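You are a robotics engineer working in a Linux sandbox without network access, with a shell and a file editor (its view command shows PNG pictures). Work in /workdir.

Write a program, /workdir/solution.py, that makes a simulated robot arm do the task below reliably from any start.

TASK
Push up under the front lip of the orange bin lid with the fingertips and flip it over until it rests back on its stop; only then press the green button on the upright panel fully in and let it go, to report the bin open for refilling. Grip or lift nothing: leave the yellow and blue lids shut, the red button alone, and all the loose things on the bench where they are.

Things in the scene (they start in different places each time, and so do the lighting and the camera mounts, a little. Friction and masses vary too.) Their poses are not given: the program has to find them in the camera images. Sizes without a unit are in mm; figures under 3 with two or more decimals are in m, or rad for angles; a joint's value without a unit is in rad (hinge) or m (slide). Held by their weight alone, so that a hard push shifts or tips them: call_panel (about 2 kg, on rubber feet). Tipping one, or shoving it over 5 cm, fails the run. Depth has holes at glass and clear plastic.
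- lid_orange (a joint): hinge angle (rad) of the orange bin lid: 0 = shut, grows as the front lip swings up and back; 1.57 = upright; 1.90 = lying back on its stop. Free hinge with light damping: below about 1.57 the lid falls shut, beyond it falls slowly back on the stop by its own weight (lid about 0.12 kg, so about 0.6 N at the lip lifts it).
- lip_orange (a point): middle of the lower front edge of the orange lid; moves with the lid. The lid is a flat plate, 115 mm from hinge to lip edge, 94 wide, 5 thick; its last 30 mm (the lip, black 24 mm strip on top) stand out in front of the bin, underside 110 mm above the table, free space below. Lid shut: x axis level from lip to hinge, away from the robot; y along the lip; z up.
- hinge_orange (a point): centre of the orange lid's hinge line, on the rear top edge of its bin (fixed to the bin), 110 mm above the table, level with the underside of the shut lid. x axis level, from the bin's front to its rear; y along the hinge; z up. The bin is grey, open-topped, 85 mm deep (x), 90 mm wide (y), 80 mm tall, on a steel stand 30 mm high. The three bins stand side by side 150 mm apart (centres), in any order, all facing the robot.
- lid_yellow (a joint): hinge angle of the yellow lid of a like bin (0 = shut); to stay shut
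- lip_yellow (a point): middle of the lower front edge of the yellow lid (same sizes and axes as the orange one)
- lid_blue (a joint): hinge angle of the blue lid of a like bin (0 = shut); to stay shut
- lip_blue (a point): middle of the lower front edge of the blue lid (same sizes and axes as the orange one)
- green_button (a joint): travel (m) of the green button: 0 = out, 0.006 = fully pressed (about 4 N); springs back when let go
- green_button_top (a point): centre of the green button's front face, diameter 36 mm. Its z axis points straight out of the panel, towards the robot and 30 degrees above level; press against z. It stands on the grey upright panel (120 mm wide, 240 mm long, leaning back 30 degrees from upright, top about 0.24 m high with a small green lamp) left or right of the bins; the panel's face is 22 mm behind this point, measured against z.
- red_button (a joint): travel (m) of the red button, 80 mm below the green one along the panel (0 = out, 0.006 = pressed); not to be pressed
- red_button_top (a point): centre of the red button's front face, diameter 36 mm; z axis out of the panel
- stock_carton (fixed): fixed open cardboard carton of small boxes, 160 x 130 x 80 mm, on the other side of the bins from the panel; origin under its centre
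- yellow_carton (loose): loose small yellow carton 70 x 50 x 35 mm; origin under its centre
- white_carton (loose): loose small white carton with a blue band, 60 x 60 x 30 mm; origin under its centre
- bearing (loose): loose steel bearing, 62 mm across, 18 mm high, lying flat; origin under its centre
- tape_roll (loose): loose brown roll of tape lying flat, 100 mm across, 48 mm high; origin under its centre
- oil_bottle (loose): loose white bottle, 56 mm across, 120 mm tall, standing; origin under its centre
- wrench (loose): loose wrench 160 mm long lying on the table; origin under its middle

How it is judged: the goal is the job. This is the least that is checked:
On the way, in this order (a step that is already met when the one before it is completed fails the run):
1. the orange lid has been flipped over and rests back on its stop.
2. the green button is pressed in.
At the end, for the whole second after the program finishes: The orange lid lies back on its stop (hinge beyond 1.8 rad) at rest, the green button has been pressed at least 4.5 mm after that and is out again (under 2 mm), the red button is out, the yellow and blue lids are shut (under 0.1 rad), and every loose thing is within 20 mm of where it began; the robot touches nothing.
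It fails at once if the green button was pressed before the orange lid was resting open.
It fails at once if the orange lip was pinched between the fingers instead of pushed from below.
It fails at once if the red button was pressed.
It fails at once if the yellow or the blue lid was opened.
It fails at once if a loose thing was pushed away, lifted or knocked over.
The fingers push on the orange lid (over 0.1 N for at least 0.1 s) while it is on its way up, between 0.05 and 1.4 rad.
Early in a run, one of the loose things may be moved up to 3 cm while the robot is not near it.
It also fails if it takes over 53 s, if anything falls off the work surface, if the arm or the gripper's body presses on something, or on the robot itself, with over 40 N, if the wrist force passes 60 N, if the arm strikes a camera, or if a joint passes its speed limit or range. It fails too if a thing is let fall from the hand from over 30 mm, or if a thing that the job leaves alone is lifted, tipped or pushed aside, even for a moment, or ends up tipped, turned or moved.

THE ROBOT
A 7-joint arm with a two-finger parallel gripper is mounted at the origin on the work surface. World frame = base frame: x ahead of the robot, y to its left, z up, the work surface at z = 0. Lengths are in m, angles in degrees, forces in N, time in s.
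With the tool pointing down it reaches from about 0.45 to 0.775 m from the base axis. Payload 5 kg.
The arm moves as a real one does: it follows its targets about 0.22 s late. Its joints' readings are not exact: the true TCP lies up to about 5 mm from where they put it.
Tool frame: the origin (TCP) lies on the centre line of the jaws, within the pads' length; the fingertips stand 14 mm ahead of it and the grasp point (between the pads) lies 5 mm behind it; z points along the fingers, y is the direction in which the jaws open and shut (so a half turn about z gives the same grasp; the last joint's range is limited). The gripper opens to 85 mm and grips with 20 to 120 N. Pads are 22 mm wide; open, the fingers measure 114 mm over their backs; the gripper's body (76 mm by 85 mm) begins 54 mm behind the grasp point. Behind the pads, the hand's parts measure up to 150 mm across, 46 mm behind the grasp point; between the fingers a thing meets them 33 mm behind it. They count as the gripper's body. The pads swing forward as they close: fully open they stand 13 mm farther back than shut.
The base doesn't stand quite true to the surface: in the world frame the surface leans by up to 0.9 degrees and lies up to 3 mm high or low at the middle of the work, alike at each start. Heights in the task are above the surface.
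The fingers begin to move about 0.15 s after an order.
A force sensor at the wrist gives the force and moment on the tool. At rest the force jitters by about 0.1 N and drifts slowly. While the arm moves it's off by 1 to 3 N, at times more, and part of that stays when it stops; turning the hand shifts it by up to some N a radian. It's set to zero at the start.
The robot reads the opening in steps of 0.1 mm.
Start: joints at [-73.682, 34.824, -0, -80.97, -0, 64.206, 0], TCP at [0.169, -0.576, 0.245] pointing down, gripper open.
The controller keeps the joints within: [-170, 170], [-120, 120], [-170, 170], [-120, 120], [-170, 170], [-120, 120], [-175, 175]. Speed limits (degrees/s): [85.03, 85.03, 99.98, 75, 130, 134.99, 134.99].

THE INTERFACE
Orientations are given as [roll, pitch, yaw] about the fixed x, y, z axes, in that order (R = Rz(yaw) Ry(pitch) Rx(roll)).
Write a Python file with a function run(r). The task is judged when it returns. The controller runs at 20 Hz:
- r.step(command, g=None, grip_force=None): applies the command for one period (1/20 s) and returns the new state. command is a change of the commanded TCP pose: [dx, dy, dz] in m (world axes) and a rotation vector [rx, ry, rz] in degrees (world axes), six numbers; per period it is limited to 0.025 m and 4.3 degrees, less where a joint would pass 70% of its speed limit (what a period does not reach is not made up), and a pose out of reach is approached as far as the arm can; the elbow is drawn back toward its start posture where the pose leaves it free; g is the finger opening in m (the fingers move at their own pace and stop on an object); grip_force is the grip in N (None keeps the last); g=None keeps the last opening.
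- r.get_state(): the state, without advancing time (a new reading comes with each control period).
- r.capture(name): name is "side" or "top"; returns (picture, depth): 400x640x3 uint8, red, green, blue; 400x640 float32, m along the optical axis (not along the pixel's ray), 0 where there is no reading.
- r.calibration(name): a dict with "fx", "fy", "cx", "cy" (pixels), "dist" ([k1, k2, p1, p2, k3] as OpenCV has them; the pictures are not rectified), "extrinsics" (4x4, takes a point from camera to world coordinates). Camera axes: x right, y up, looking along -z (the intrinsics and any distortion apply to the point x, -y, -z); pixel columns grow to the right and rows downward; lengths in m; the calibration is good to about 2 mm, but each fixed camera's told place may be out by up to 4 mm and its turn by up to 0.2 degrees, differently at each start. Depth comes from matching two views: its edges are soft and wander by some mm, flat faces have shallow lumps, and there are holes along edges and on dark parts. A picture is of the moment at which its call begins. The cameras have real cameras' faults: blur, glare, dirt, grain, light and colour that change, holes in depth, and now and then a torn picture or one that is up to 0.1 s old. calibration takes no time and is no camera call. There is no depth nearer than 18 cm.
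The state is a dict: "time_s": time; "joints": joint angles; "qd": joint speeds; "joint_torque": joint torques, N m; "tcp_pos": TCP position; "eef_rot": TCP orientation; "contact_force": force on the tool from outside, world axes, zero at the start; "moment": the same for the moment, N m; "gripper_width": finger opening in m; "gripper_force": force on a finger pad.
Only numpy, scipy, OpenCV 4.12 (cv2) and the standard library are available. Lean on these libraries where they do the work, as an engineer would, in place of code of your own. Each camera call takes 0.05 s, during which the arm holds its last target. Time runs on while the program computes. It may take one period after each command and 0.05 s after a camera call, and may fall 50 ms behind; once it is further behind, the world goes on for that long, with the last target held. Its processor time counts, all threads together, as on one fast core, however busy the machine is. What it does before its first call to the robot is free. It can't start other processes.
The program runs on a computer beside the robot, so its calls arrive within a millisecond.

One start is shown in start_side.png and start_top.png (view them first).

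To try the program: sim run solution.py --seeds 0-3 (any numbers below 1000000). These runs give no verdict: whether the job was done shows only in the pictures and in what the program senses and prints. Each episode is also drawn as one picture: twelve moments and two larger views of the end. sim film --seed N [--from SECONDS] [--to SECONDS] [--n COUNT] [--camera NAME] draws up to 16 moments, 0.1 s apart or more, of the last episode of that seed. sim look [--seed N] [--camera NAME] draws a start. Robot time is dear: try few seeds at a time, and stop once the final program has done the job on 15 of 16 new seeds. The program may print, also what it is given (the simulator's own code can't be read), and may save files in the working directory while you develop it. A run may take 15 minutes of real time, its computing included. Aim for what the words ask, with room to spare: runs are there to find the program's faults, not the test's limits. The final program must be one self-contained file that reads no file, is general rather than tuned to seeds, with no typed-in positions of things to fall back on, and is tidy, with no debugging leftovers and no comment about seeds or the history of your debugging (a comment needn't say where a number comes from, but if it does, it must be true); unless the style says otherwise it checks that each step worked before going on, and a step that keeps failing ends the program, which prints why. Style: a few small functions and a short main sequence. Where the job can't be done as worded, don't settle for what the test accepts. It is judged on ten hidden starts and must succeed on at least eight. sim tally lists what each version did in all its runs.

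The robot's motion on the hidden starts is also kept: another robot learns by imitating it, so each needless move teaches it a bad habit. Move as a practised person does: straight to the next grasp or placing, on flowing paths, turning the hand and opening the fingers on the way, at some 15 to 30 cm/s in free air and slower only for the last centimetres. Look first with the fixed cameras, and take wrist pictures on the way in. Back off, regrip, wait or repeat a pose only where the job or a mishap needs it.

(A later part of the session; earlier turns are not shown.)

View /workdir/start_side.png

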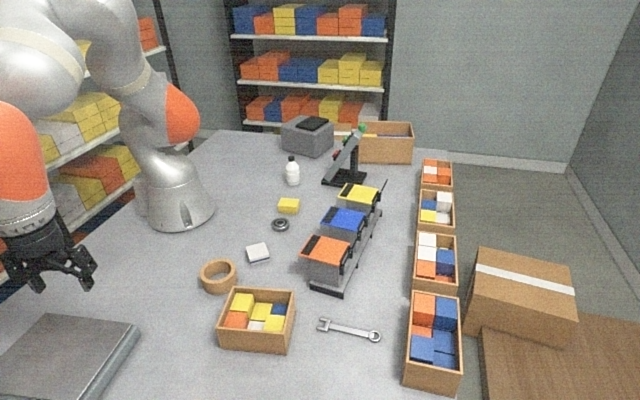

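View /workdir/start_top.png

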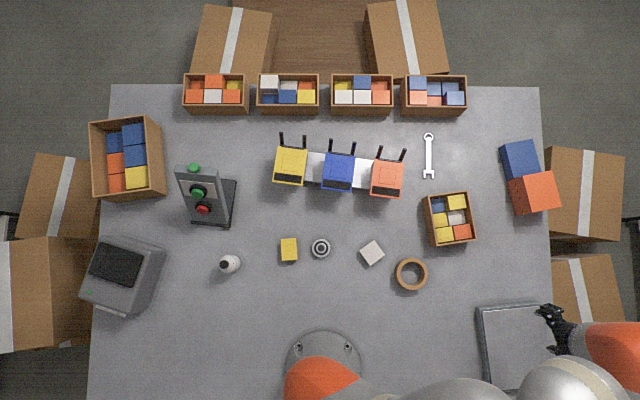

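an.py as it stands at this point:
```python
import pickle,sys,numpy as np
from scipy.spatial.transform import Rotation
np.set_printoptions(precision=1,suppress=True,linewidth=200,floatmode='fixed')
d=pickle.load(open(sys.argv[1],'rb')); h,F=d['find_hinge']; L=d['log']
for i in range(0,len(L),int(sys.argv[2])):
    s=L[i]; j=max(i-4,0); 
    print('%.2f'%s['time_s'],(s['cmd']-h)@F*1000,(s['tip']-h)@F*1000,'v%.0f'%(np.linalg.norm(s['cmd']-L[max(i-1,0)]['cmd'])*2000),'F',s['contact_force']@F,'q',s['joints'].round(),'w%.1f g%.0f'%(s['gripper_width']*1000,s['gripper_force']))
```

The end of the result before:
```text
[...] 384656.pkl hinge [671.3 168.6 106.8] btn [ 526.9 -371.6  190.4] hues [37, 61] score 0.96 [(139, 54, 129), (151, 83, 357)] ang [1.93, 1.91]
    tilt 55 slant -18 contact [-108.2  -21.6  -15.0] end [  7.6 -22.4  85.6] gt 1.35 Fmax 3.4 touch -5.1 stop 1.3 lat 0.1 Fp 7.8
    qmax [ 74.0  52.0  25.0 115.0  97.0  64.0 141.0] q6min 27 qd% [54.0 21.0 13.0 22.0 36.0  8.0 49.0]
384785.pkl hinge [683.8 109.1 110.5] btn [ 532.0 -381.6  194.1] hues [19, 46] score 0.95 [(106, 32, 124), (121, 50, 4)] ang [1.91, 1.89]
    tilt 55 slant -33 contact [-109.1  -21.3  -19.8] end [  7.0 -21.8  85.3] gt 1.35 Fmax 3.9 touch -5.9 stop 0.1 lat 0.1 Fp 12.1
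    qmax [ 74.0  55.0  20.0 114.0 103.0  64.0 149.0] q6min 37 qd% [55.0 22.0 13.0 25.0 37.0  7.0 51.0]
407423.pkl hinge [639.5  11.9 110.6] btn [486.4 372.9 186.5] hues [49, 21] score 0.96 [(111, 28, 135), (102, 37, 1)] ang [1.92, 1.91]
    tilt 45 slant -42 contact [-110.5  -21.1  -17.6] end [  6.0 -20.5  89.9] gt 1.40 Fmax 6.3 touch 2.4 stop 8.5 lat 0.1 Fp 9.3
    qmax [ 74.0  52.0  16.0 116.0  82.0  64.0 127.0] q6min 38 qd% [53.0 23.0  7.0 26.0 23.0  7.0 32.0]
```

View /workdir/pics/film_12_18.png

View /workdir/pics/film_12_32.png

```bash
cd /workdir; python3 an.py logs/1799220407423.pkl 1 | sed -n 62,130p | cut -c1-110; python3 an.py logs/1799220384656.pkl 4 | sed -n 28,70p
```

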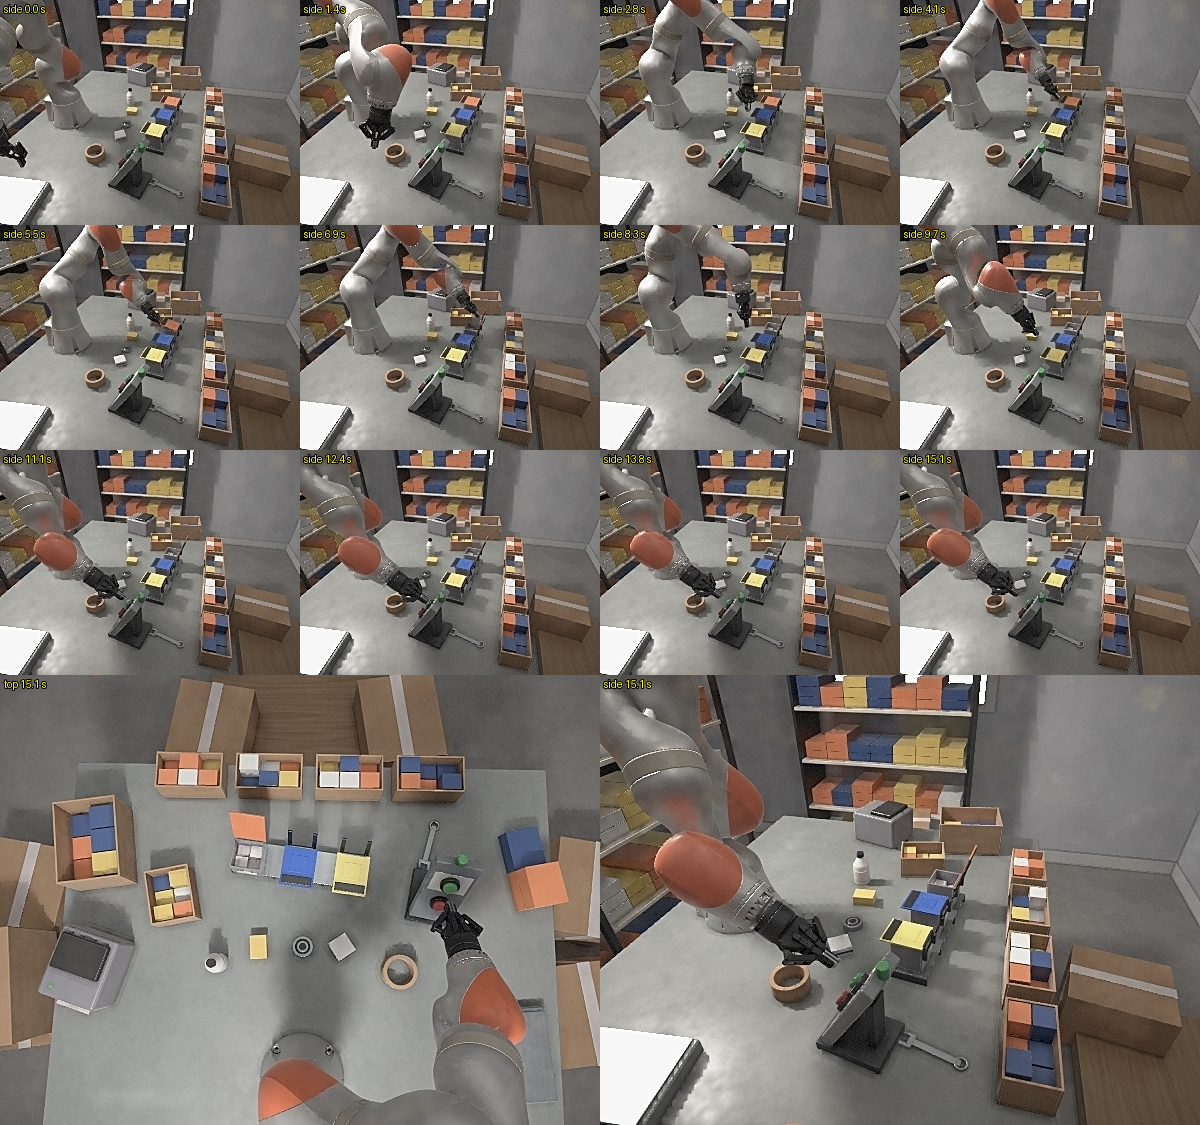

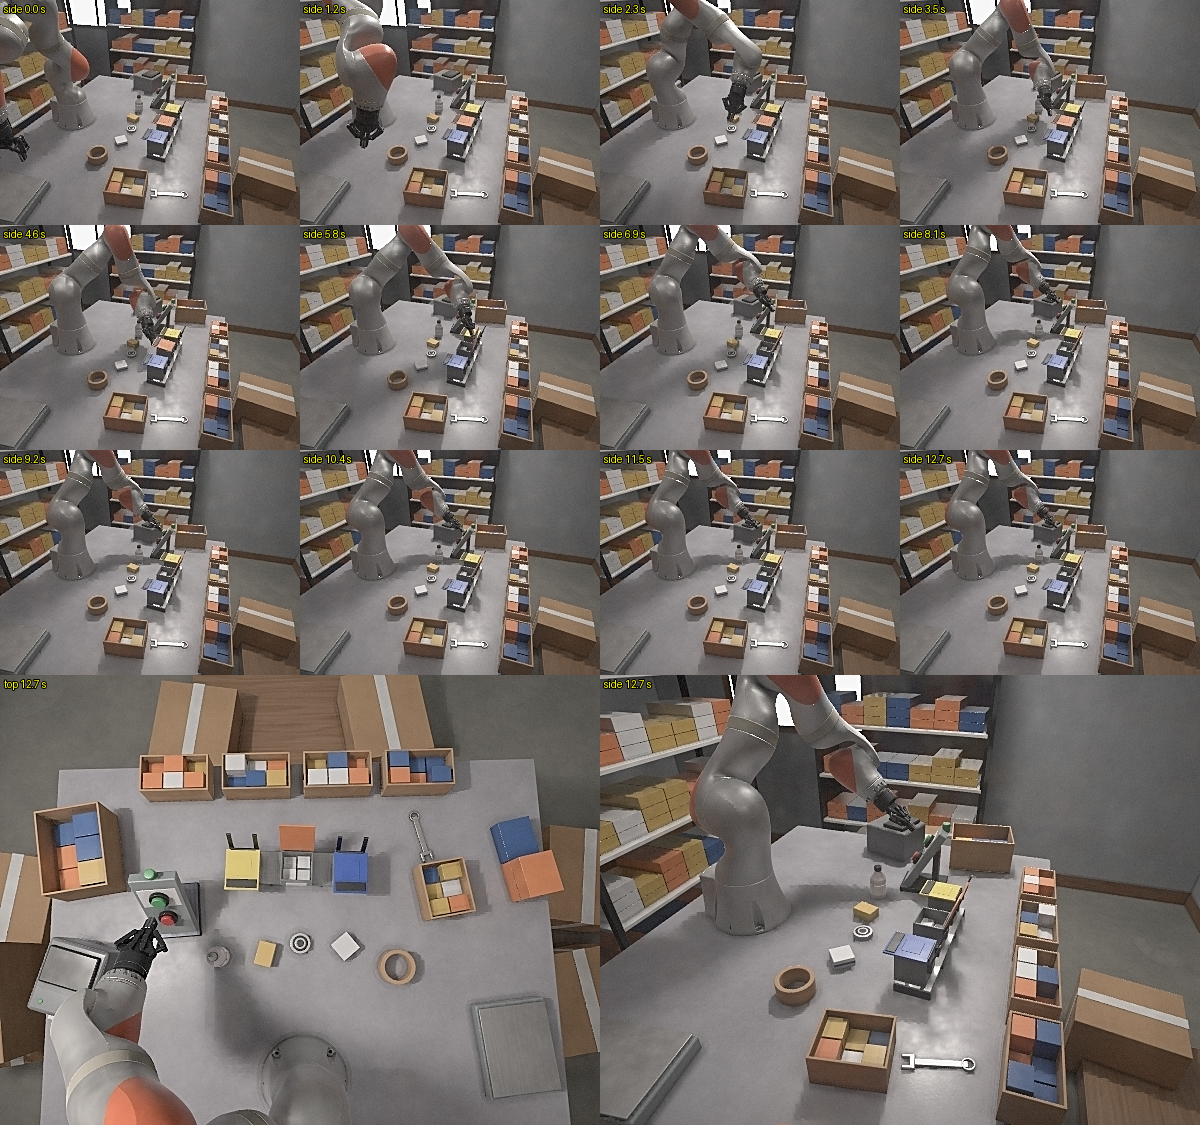

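```text
3.38 [-133.5   -4.8    7.1] [-129.6  -25.1   35.7] v15 F [-0.1  1.8  0.1] q [  34.0   42.0   -5.0 -115.0  -74.
3.42 [-133.5   -3.5    0.0] [-130.5  -19.4   29.0] v14 F [-0.4  1.6 -0.1] q [  34.0   43.0   -6.0 -115.0  -75.
3.48 [-133.0   -3.3   -6.6] [-131.3  -14.6   22.1] v13 F [-1.4  0.8  0.3] q [  35.0   44.0   -6.0 -115.0  -76.
3.52 [-132.1   -4.1  -12.8] [-131.9  -10.8   15.2] v13 F [-0.9  1.0 -0.3] q [  36.0   45.0   -6.0 -116.0  -77.
3.58 [-130.8   -5.5  -18.4] [-132.1   -8.1    8.4] v12 F [-1.5  0.7  0.1] q [  37.0   46.0   -6.0 -116.0  -78.
3.62 [-129.2   -7.4  -23.4] [-132.1   -6.6    1.7] v11 F [-0.9  1.4 -0.5] q [  37.0   47.0   -7.0 -116.0  -78.
3.67 [-127.2   -9.4  -27.6] [-131.7   -6.0   -4.7] v10 F [-1.0  1.5 -0.4] q [  37.0   47.0   -7.0 -116.0  -79.
3.73 [-124.9  -11.5  -31.2] [-130.9   -6.2  -10.6] v10 F [-0.9  0.8 -0.1] q [  37.0   48.0   -7.0 -115.0  -80.
3.77 [-122.2  -13.6  -34.1] [-129.8   -7.0  -16.0] v9 F [-0.7  0.3 -0.0] q [  38.0   49.0   -7.0 -115.0  -80.0
3.83 [-119.4  -15.6  -36.0] [-128.3   -8.3  -20.9] v8 F [-0.9  0.2  0.4] q [  38.0   50.0   -8.0 -115.0  -81.0
3.88 [-116.6  -17.5  -36.7] [-126.4   -9.9  -25.1] v7 F [-0.5  0.5 -0.4] q [  38.0   51.0   -8.0 -115.0  -81.0
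3.92 [-114.2  -19.0  -36.0] [-124.3  -11.6  -28.7] v6 F [-0.1  0.5 -0.3] q [  38.0   51.0   -8.0 -115.0  -82.0
3.98 [-112.4  -20.2  -34.2] [-121.9  -13.4  -31.3] v6 F [-0.5  0.4 -0.3] q [  37.0   52.0   -9.0 -114.0  -82.0
4.03 [-111.2  -20.9  -31.5] [-119.6  -15.1  -32.9] v6 F [-0.4  0.4 -0.9] q [  37.0   52.0   -9.0 -114.0  -82.0
4.08 [-110.6  -21.2  -28.2] [-117.4  -16.8  -33.6] v7 F [ 0.1  0.2 -0.7] q [  37.0   52.0   -9.0 -114.0  -82.0
4.12 [-110.4  -21.3  -24.7] [-115.4  -18.1  -33.1] v7 F [ 0.1  0.2 -0.3] q [  37.0   52.0  -10.0 -114.0  -82.0
4.17 [-110.4  -21.4  -21.2] [-113.9  -19.2  -31.8] v7 F [ 0.1  0.5 -0.6] q [  37.0   52.0  -10.0 -114.0  -82.0
4.22 [-110.3  -21.3  -17.6] [-112.7  -19.9  -29.7] v7 F [0.2 0.3 0.2] q [  37.0   52.0  -10.0 -114.0  -82.0   
4.28 [-110.1  -21.3  -14.0] [-111.9  -20.4  -27.2] v7 F [ 0.2 -0.0 -0.2] q [  37.0   51.0  -10.0 -114.0  -82.0
4.33 [-109.8  -21.3  -10.2] [-111.3  -20.8  -24.2] v8 F [-0.0  0.1  0.1] q [  37.0   51.0  -10.0 -114.0  -82.0
4.38 [-109.4  -21.3   -6.1] [-110.8  -21.0  -21.0] v8 F [-0.2 -0.3 -0.0] q [  37.0   50.0  -11.0 -114.0  -82.0
4.42 [-108.7  -21.3   -1.7] [-110.5  -21.1  -17.6] v9 F [-0.5  0.2 -0.4] q [  37.0   50.0  -11.0 -114.0  -82.0
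4.47 [-107.8  -21.3    3.0] [-110.1  -21.2  -14.1] v10 F [-1.9  0.9 -0.6] q [  37.0   50.0  -11.0 -114.0  -81.
4.53 [-106.5  -21.3    8.2] [-109.7  -21.2  -10.3] v11 F [-4.2  1.3 -0.8] q [  37.0   49.0  -11.0 -114.0  -81.
4.58 [-104.8  -21.3   13.9] [-109.1  -21.1   -6.2] v12 F [-5.6  2.5 -1.3] q [  37.0   48.0  -11.0 -114.0  -81.
4.62 [-102.6  -21.3   19.8] [-108.3  -21.2   -1.7] v13 F [-4.8  2.0 -0.8] q [  38.0   48.0  -11.0 -114.0  -80.
4.67 [-99.9 -21.3  25.8] [-107.2  -21.2    3.1] v13 F [-3.7  1.5 -0.3] q [  38.0   47.0  -11.0 -114.0  -80.0  
4.72 [-96.8 -21.3  31.9] [-105.8  -21.2    8.3] v14 F [-3.3  0.9 -0.4] q [  38.0   47.0  -12.0 -114.0  -80.0  
4.78 [-93.1 -21.3  37.7] [-104.0  -21.2   13.7] v14 F [-2.6  0.9  0.1] q [  38.0   46.0  -12.0 -114.0  -79.0  
4.83 [-89.1 -21.3  43.4] [-101.7  -21.2   19.4] v14 F [-2.1  0.1 -0.0] q [  38.0   45.0  -12.0 -114.0  -79.0  
4.88 [-84.7 -21.3  48.8] [-99.0 -21.2  25.1] v14 F [-2.4  0.4  0.6] q [  38.0   45.0  -12.0 -114.0  -78.0   51
4.92 [-80.0 -21.2  53.9] [-95.9 -21.2  30.8] v14 F [-2.1  0.2  0.1] q [  37.0   44.0  -12.0 -114.0  -78.0   51
4.97 [-75.0 -21.2  58.7] [-92.4 -21.1  36.4] v14 F [-2.1  0.3 -0.6] q [  37.0   43.0  -13.0 -113.0  -77.0   51
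5.03 [-69.7 -21.2  63.3] [-88.5 -21.1  41.9] v14 F [-1.8  0.1  0.4] q [  37.0   43.0  -13.0 -113.0  -77.0   51
5.08 [-64.1 -21.2  67.4] [-84.3 -21.1  47.1] v14 F [-1.9 -0.0  0.7] q [  37.0   42.0  -13.0 -112.0  -76.0   51
5.12 [-58.3 -21.2  71.3] [-79.7 -21.1  52.2] v14 F [-2.1  0.4  0.2] q [  37.0   42.0  -13.0 -112.0  -76.0   51
5.17 [-52.2 -21.2  74.8] [-74.8 -21.0  56.9] v14 F [-1.7  0.3  0.1] q [  37.0   42.0  -13.0 -111.0  -76.0   51
5.22 [-46.0 -21.2  77.8] [-69.6 -21.0  61.4] v14 F [-1.5  0.5 -0.1] q [  36.0   41.0  -13.0 -110.0  -75.0   51
5.28 [-39.6 -21.2  80.4] [-64.2 -21.0  65.6] v14 F [-1.5  0.1  0.8] q [  36.0   41.0  -13.0 -109.0  -75.0   51
5.33 [-33.1 -21.2  82.5] [-58.5 -21.0  69.4] v14 F [-2.1  0.2  0.1] q [  36.0   41.0  -13.0 -109.0  -74.0   51
5.38 [-26.8 -21.2  84.0] [-52.6 -21.0  72.8] v13 F [-1.0  0.3 -0.1] q [  35.0   41.0  -14.0 -108.0  -74.0   51
5.42 [-20.6 -21.2  85.1] [-46.5 -21.0  75.9] v13 F [-0.7  0.5  1.2] q [  35.0   41.0  -14.0 -107.0  -73.0   51
5.47 [-14.7 -21.2  85.8] [-40.3 -21.0  78.5] v12 F [-1.1  0.8  0.7] q [  35.0   41.0  -14.0 -106.0  -73.0   51
5.53 [ -9.3 -21.2  86.1] [-34.1 -21.0  80.6] v11 F [-1.2  0.9  0.5] q [  34.0   42.0  -14.0 -105.0  -73.0   51
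5.58 [ -4.2 -21.2  86.1] [-28.0 -21.1  82.3] v10 F [-0.9  0.5  0.0] q [  34.0   42.0  -14.0 -104.0  -72.0   51
5.62 [  0.5 -21.3  85.9] [-22.1 -21.1  83.5] v9 F [-0.2 -0.1  1.2] q [  34.0   42.0  -14.0 -103.0  -72.0   51.
5.67 [  4.8 -21.3  85.5] [-16.4 -21.1  84.4] v9 F [-0.2 -0.0  0.6] q [  34.0   42.0  -14.0 -102.0  -71.0   51.
5.72 [  8.2 -21.3  85.4] [-11.0 -21.1  84.9] v7 F [-0.0  0.2  0.4] q [  33.0   43.0  -14.0 -101.0  -71.0   50.
5.78 [ 10.0 -21.3  86.2] [ -6.0 -21.2  85.2] v4 F [-0.5 -0.3  0.5] q [  33.0   43.0  -15.0 -100.0  -71.0   50.
5.83 [ 10.0 -21.2  88.0] [ -1.6 -21.2  85.3] v4 F [0.7 0.1 0.2] q [  33.0   44.0  -15.0 -100.0  -70.0   50.0  
5.88 [  8.4 -20.6  90.9] [  2.1 -21.3  85.6] v7 F [ 0.7  0.3 -0.5] q [ 33.0  44.0 -15.0 -99.0 -70.0  50.0  88.
5.92 [  5.3 -19.2  95.0] [  4.7 -21.2  86.3] v11 F [ 0.9 -0.1 -0.6] q [ 33.0  44.0 -15.0 -99.0 -70.0  50.0  88
5.97 [  1.5 -16.6  99.9] [  6.0 -21.0  87.7] v14 F [ 1.2  0.4 -0.4] q [ 33.0  44.0 -15.0 -98.0 -70.0  50.0  87
6.03 [ -2.2 -12.5 105.1] [  6.0 -20.5  89.9] v15 F [ 0.7  0.8 -0.9] q [ 33.0  44.0 -15.0 -98.0 -70.0  50.0  87
6.08 [ -5.5  -7.0 110.4] [  4.8 -19.4  92.9] v17 F [ 1.0 -0.4 -0.6] q [ 33.0  43.0 -16.0 -99.0 -69.0  50.0  87
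6.12 [ -8.4  -0.1 115.6] [  2.9 -17.3  96.6] v18 F [ 0.8 -0.5  0.1] q [ 34.0  43.0 -16.0 -99.0 -69.0  50.0  87
6.17 [-10.9   8.0 120.7] [  0.5 -14.1 100.9] v20 F [ 0.3 -1.1  0.3] q [ 34.0  42.0 -16.0 -99.0 -69.0  50.0  87
6.22 [-13.1  16.8 125.5] [ -2.1  -9.8 105.5] v21 F [ 0.2 -0.8 -0.3] q [  35.0   41.0  -16.0 -100.0  -69.0   50
6.28 [-15.2  26.4 130.1] [ -4.7  -4.4 110.3] v22 F [-0.7 -0.2 -0.0] q [  36.0   41.0  -16.0 -100.0  -69.0   50
6.33 [-17.4  36.5 134.6] [ -7.3   2.2 115.1] v22 F [ 0.4  0.3 -0.1] q [  37.0   40.0  -16.0 -101.0  -69.0   50
6.38 [-19.6  47.1 138.8] [ -9.6   9.7 119.9] v23 F [ 0.4 -0.1  0.0] q [  37.0   39.0  -16.0 -101.0  -69.0   50
6.42 [-22.1  58.1 142.8] [-11.9  18.1 124.6] v24 F [ 0.2 -0.4 -0.2] q [  38.0   38.0  -16.0 -102.0  -69.0   50
6.47 [-24.8  69.5 146.5] [-14.2  27.1 129.1] v25 F [-0.5 -0.0  0.4] q [  39.0   37.0  -16.0 -102.0  -70.0   50
6.53 [-27.8  81.1 150.0] [-16.5  36.8 133.5] v25 F [-0.0  0.1  0.7] q [  40.0   37.0  -16.0 -103.0  -70.0   50
6.58 [-31.1  93.1 153.1] [-18.9  47.1 137.6] v26 F [-0.1 -0.3  0.7] q [  41.0   36.0  -16.0 -103.0  -70.0   50
6.62 [-34.8 105.2 155.9] [-21.5  57.9 141.5] v26 F [ 0.2 -0.2  1.8] q [  42.0   35.0  -16.0 -103.0  -70.0   50
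6.67 [-38.9 117.6 158.2] [-24.3  68.9 145.2] v26 F [-0.4  0.1  0.5] q [  43.0   35.0  -16.0 -104.0  -70.0   49
6.72 [-43.4 130.0 160.2] [-27.3  80.4 148.7] v27 F [-0.8  0.6  1.2] q [  44.0   34.0  -16.0 -104.0  -71.0   49
6.78 [-48.3 142.5 161.7] [-30.7  92.1 151.7] v27 F [-0.0  0.7  0.3] q [  45.0   34.0  -16.0 -104.0  -71.0   49
5.77 [-71.9 -21.6  58.1] [-89.8 -21.5  35.9] v14 F [-0.7 -1.1 -0.1] q [  47.0   43.0  -12.0 -112.0  -91.0   44.0  128.0] w-0.0 g0
5.97 [-49.0 -21.6  73.7] [-71.9 -21.4  56.2] v14 F [-1.1 -0.7  0.4] q [  46.0   42.0  -12.0 -110.0  -89.0   43.0  123.0] w0.0 g0
6.17 [-23.5 -21.6  82.5] [-49.4 -21.4  71.8] v13 F [-0.9 -0.4 -0.0] q [  44.0   41.0  -13.0 -108.0  -88.0   42.0  118.0] w0.0 g0
6.37 [ -1.2 -21.6  84.3] [-24.8 -21.4  80.8] v10 F [-0.6 -1.2  0.3] q [  43.0   41.0  -13.0 -104.0  -86.0   40.0  114.0] w-0.0 g0
6.57 [ 11.7 -21.7  84.4] [ -3.1 -21.5  83.4] v3 F [ 0.5 -0.9  0.3] q [  41.0   43.0  -14.0 -101.0  -85.0   39.0  112.0] w-0.0 g0
6.77 [  1.6 -29.7  95.3] [  7.6 -22.4  85.6] v13 F [ 1.5 -0.3 -0.5] q [  41.0   43.0  -14.0 -100.0  -84.0   38.0  110.0] w-0.0 g0
6.97 [ -9.3 -58.0 108.2] [  1.3 -32.5  95.6] v18 F [ 0.2 -0.4 -0.4] q [  41.0   41.0  -15.0 -101.0  -81.0   39.0  107.0] w-0.0 g0
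7.17 [-18.8 -94.4 118.9] [ -8.3 -58.7 107.7] v20 F [ 0.3  0.2 -0.2] q [  39.0   38.0  -14.0 -102.0  -77.0   39.0  101.0] w-0.0 g0
7.37 [ -31.3 -134.5  127.9] [-18.1 -94.2 118.4] v22 F [ 0.9 -0.3 -0.8] q [  37.0   35.0  -14.0 -103.0  -71.0   40.0   92.0] w-0.0 g0
7.57 [ -49.1 -176.3  134.5] [ -30.8 -134.2  127.3] v23 F [ 0.9 -1.0  0.1] q [  32.0   32.0  -13.0 -104.0  -64.0   41.0   82.0] w-0.0 g0
7.77 [ -71.0 -213.3  137.6] [ -48.5 -175.6  133.6] v20 F [ 1.1 -0.4 -0.6] q [  27.0   28.0  -11.0 -105.0  -56.0   42.0   70.0] w-0.0 g0
7.97 [ -93.0 -241.0  137.6] [ -70.0 -212.1  136.6] v16 F [ 0.4 -1.9 -0.3] q [  20.0   25.0   -9.0 -106.0  -47.0   43.0   57.0] w-0.0 g0
8.17 [-113.1 -260.3  135.7] [ -92.0 -240.0  136.7] v13 F [ 0.5 -0.6  0.9] q [  14.0   22.0   -6.0 -106.0  -38.0   44.0   44.0] w-0.0 g0
8.37 [-129.6 -273.1  133.0] [-112.2 -259.6  134.8] v9 F [ 0.0 -0.9  0.4] q [   7.0   20.0   -4.0 -107.0  -29.0   44.0   32.0] w-0.0 g0
8.57 [-141.4 -281.4  130.7] [-129.0 -272.6  132.2] v6 F [ 0.5 -0.6  0.1] q [  -0.0   18.0   -1.0 -108.0  -20.0   44.0   19.0] w0.0 g0
8.77 [-147.7 -287.8  129.8] [-141.0 -281.1  130.0] v4 F [ 0.1 -0.2 -0.1] q [  -7.0   17.0    1.0 -108.0  -10.0   44.0    6.0] w0.0 g0
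8.97 [-148.5 -294.6  130.5] [-147.5 -287.5  129.1] v4 F [ 0.8 -0.9  0.1] q [ -14.0   17.0    3.0 -109.0   -1.0   44.0   -6.0] w0.0 g0
9.17 [-144.4 -304.2  132.5] [-148.6 -294.3  129.7] v6 F [ 0.6 -0.0  0.1] q [ -21.0   16.0    6.0 -110.0    8.0   43.0  -19.0] w0.0 g0
9.37 [-136.4 -318.8  135.1] [-144.6 -303.7  131.7] v10 F [ 0.6 -0.3  0.2] q [ -28.0   17.0    8.0 -110.0   17.0   43.0  -32.0] w0.0 g0
9.57 [-126.4 -340.0  137.1] [-136.8 -318.0  134.2] v13 F [ 0.3 -0.7  0.5] q [ -35.0   17.0   10.0 -111.0   27.0   42.0  -44.0] w0.0 g0
9.77 [-116.2 -368.9  137.5] [-126.8 -338.9  136.3] v17 F [ 0.3 -0.2  0.8] q [ -42.0   19.0   13.0 -112.0   36.0   40.0  -57.0] w0.0 g0
9.97 [-107.9 -406.1  135.1] [-116.4 -367.5  136.7] v21 F [1.1 0.1 0.6] q [ -49.0   21.0   15.0 -112.0   45.0   39.0  -70.0] w0.0 g0
10.17 [-103.8 -449.1  129.2] [-108.0 -404.3  134.5] v22 F [ 0.2 -0.5  0.1] q [ -57.0   23.0   18.0 -113.0   54.0   37.0  -83.0] w0.0 g0
10.37 [-104.1 -489.5  120.8] [-103.6 -446.1  129.1] v20 F [ 0.1 -0.4 -0.4] q [ -63.0   26.0   21.0 -113.0   63.0   34.0  -96.0] w0.0 g0
10.57 [-105.8 -524.0  111.1] [-103.5 -486.4  121.1] v17 F [ 0.2 -0.3 -0.4] q [ -68.0   29.0   23.0 -114.0   71.0   32.0 -108.0] w0.0 g0
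10.77 [-101.9 -547.3  100.1] [-104.4 -520.9  111.6] v11 F [ 0.4 -1.0 -0.3] q [ -72.0   31.0   24.0 -114.0   78.0   30.0 -118.0] w0.0 g0
10.97 [ -92.0 -552.9   92.1] [-100.5 -543.5  101.1] v5 F [ 0.5 -1.2 -0.8] q [ -73.0   34.0   25.0 -113.0   83.0   29.0 -125.0] w0.0 g0
11.22 [ -88.9 -553.1   90.2] [ -92.0 -551.9   92.5] v1 F [ 1.0 -0.7 -0.3] q [ -73.0   36.0   24.0 -112.0   86.0   28.0 -128.0] w0.0 g0
11.42 [ -86.3 -553.2   88.7] [ -89.0 -552.9   90.4] v1 F [ 0.4 -0.6 -0.2] q [ -72.0   36.0   24.0 -111.0   87.0   27.0 -128.0] w0.0 g0
11.62 [ -83.8 -553.3   87.2] [ -86.5 -553.2   88.8] v1 F [ 0.4 -0.4  0.2] q [ -72.0   37.0   24.0 -111.0   87.0   27.0 -128.0] w0.0 g0
11.82 [ -81.2 -553.5   85.7] [ -83.9 -553.3   87.3] v1 F [ 0.5 -0.4 -0.1] q [ -71.0   37.0   23.0 -111.0   87.0   27.0 -128.0] w0.0 g0
12.02 [ -79.1 -553.6   84.5] [ -81.3 -553.5   85.8] v0 F [-0.7 -0.7  0.8] q [ -71.0   37.0   23.0 -110.0   88.0   27.0 -129.0] w-0.0 g1
12.22 [ -78.6 -553.6   84.2] [ -79.5 -553.6   84.8] v0 F [-1.2 -0.6  1.2] q [ -70.0   37.0   23.0 -110.0   88.0   28.0 -129.0] w-0.0 g1
12.42 [ -78.0 -553.7   83.9] [ -78.7 -553.7   84.3] v0 F [-1.7 -0.5  1.7] q [ -70.0   37.0   22.0 -110.0   88.0   28.0 -129.0] w-0.0 g1
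12.62 [ -77.5 -553.7   83.6] [ -78.1 -553.7   84.0] v0 F [-2.0 -0.4  1.6] q [ -70.0   37.0   22.0 -110.0   88.0   28.0 -129.0] w-0.0 g2
12.82 [ -77.0 -553.7   83.3] [ -77.6 -553.8   83.7] v0 F [-2.3 -0.5  2.0] q [ -69.0   37.0   22.0 -110.0   88.0   28.0 -129.0] w-0.0 g2
13.02 [ -76.5 -553.8   83.0] [ -77.1 -553.8   83.4] v0 F [-2.4 -0.6  2.1] q [ -69.0   37.0   21.0 -110.0   89.0   28.0 -129.0] w-0.0 g2
13.22 [ -76.0 -553.8   82.7] [ -76.6 -553.8   83.1] v0 F [-3.4 -0.7  3.0] q [ -69.0   37.0   21.0 -110.0   89.0   28.0 -129.0] w-0.0 g3
13.42 [ -87.8 -553.1   89.6] [ -77.1 -553.8   83.4] v12 F [-1.7 -0.9  1.5] q [ -68.0   37.0   21.0 -110.0   89.0   28.0 -129.0] w-0.0 g2
13.62 [-110.3 -551.9  102.6] [ -89.4 -553.1   90.6] v12 F [ 1.0 -0.4  0.1] q [ -69.0   36.0   20.0 -111.0   88.0   30.0 -128.0] w0.0 g0
```

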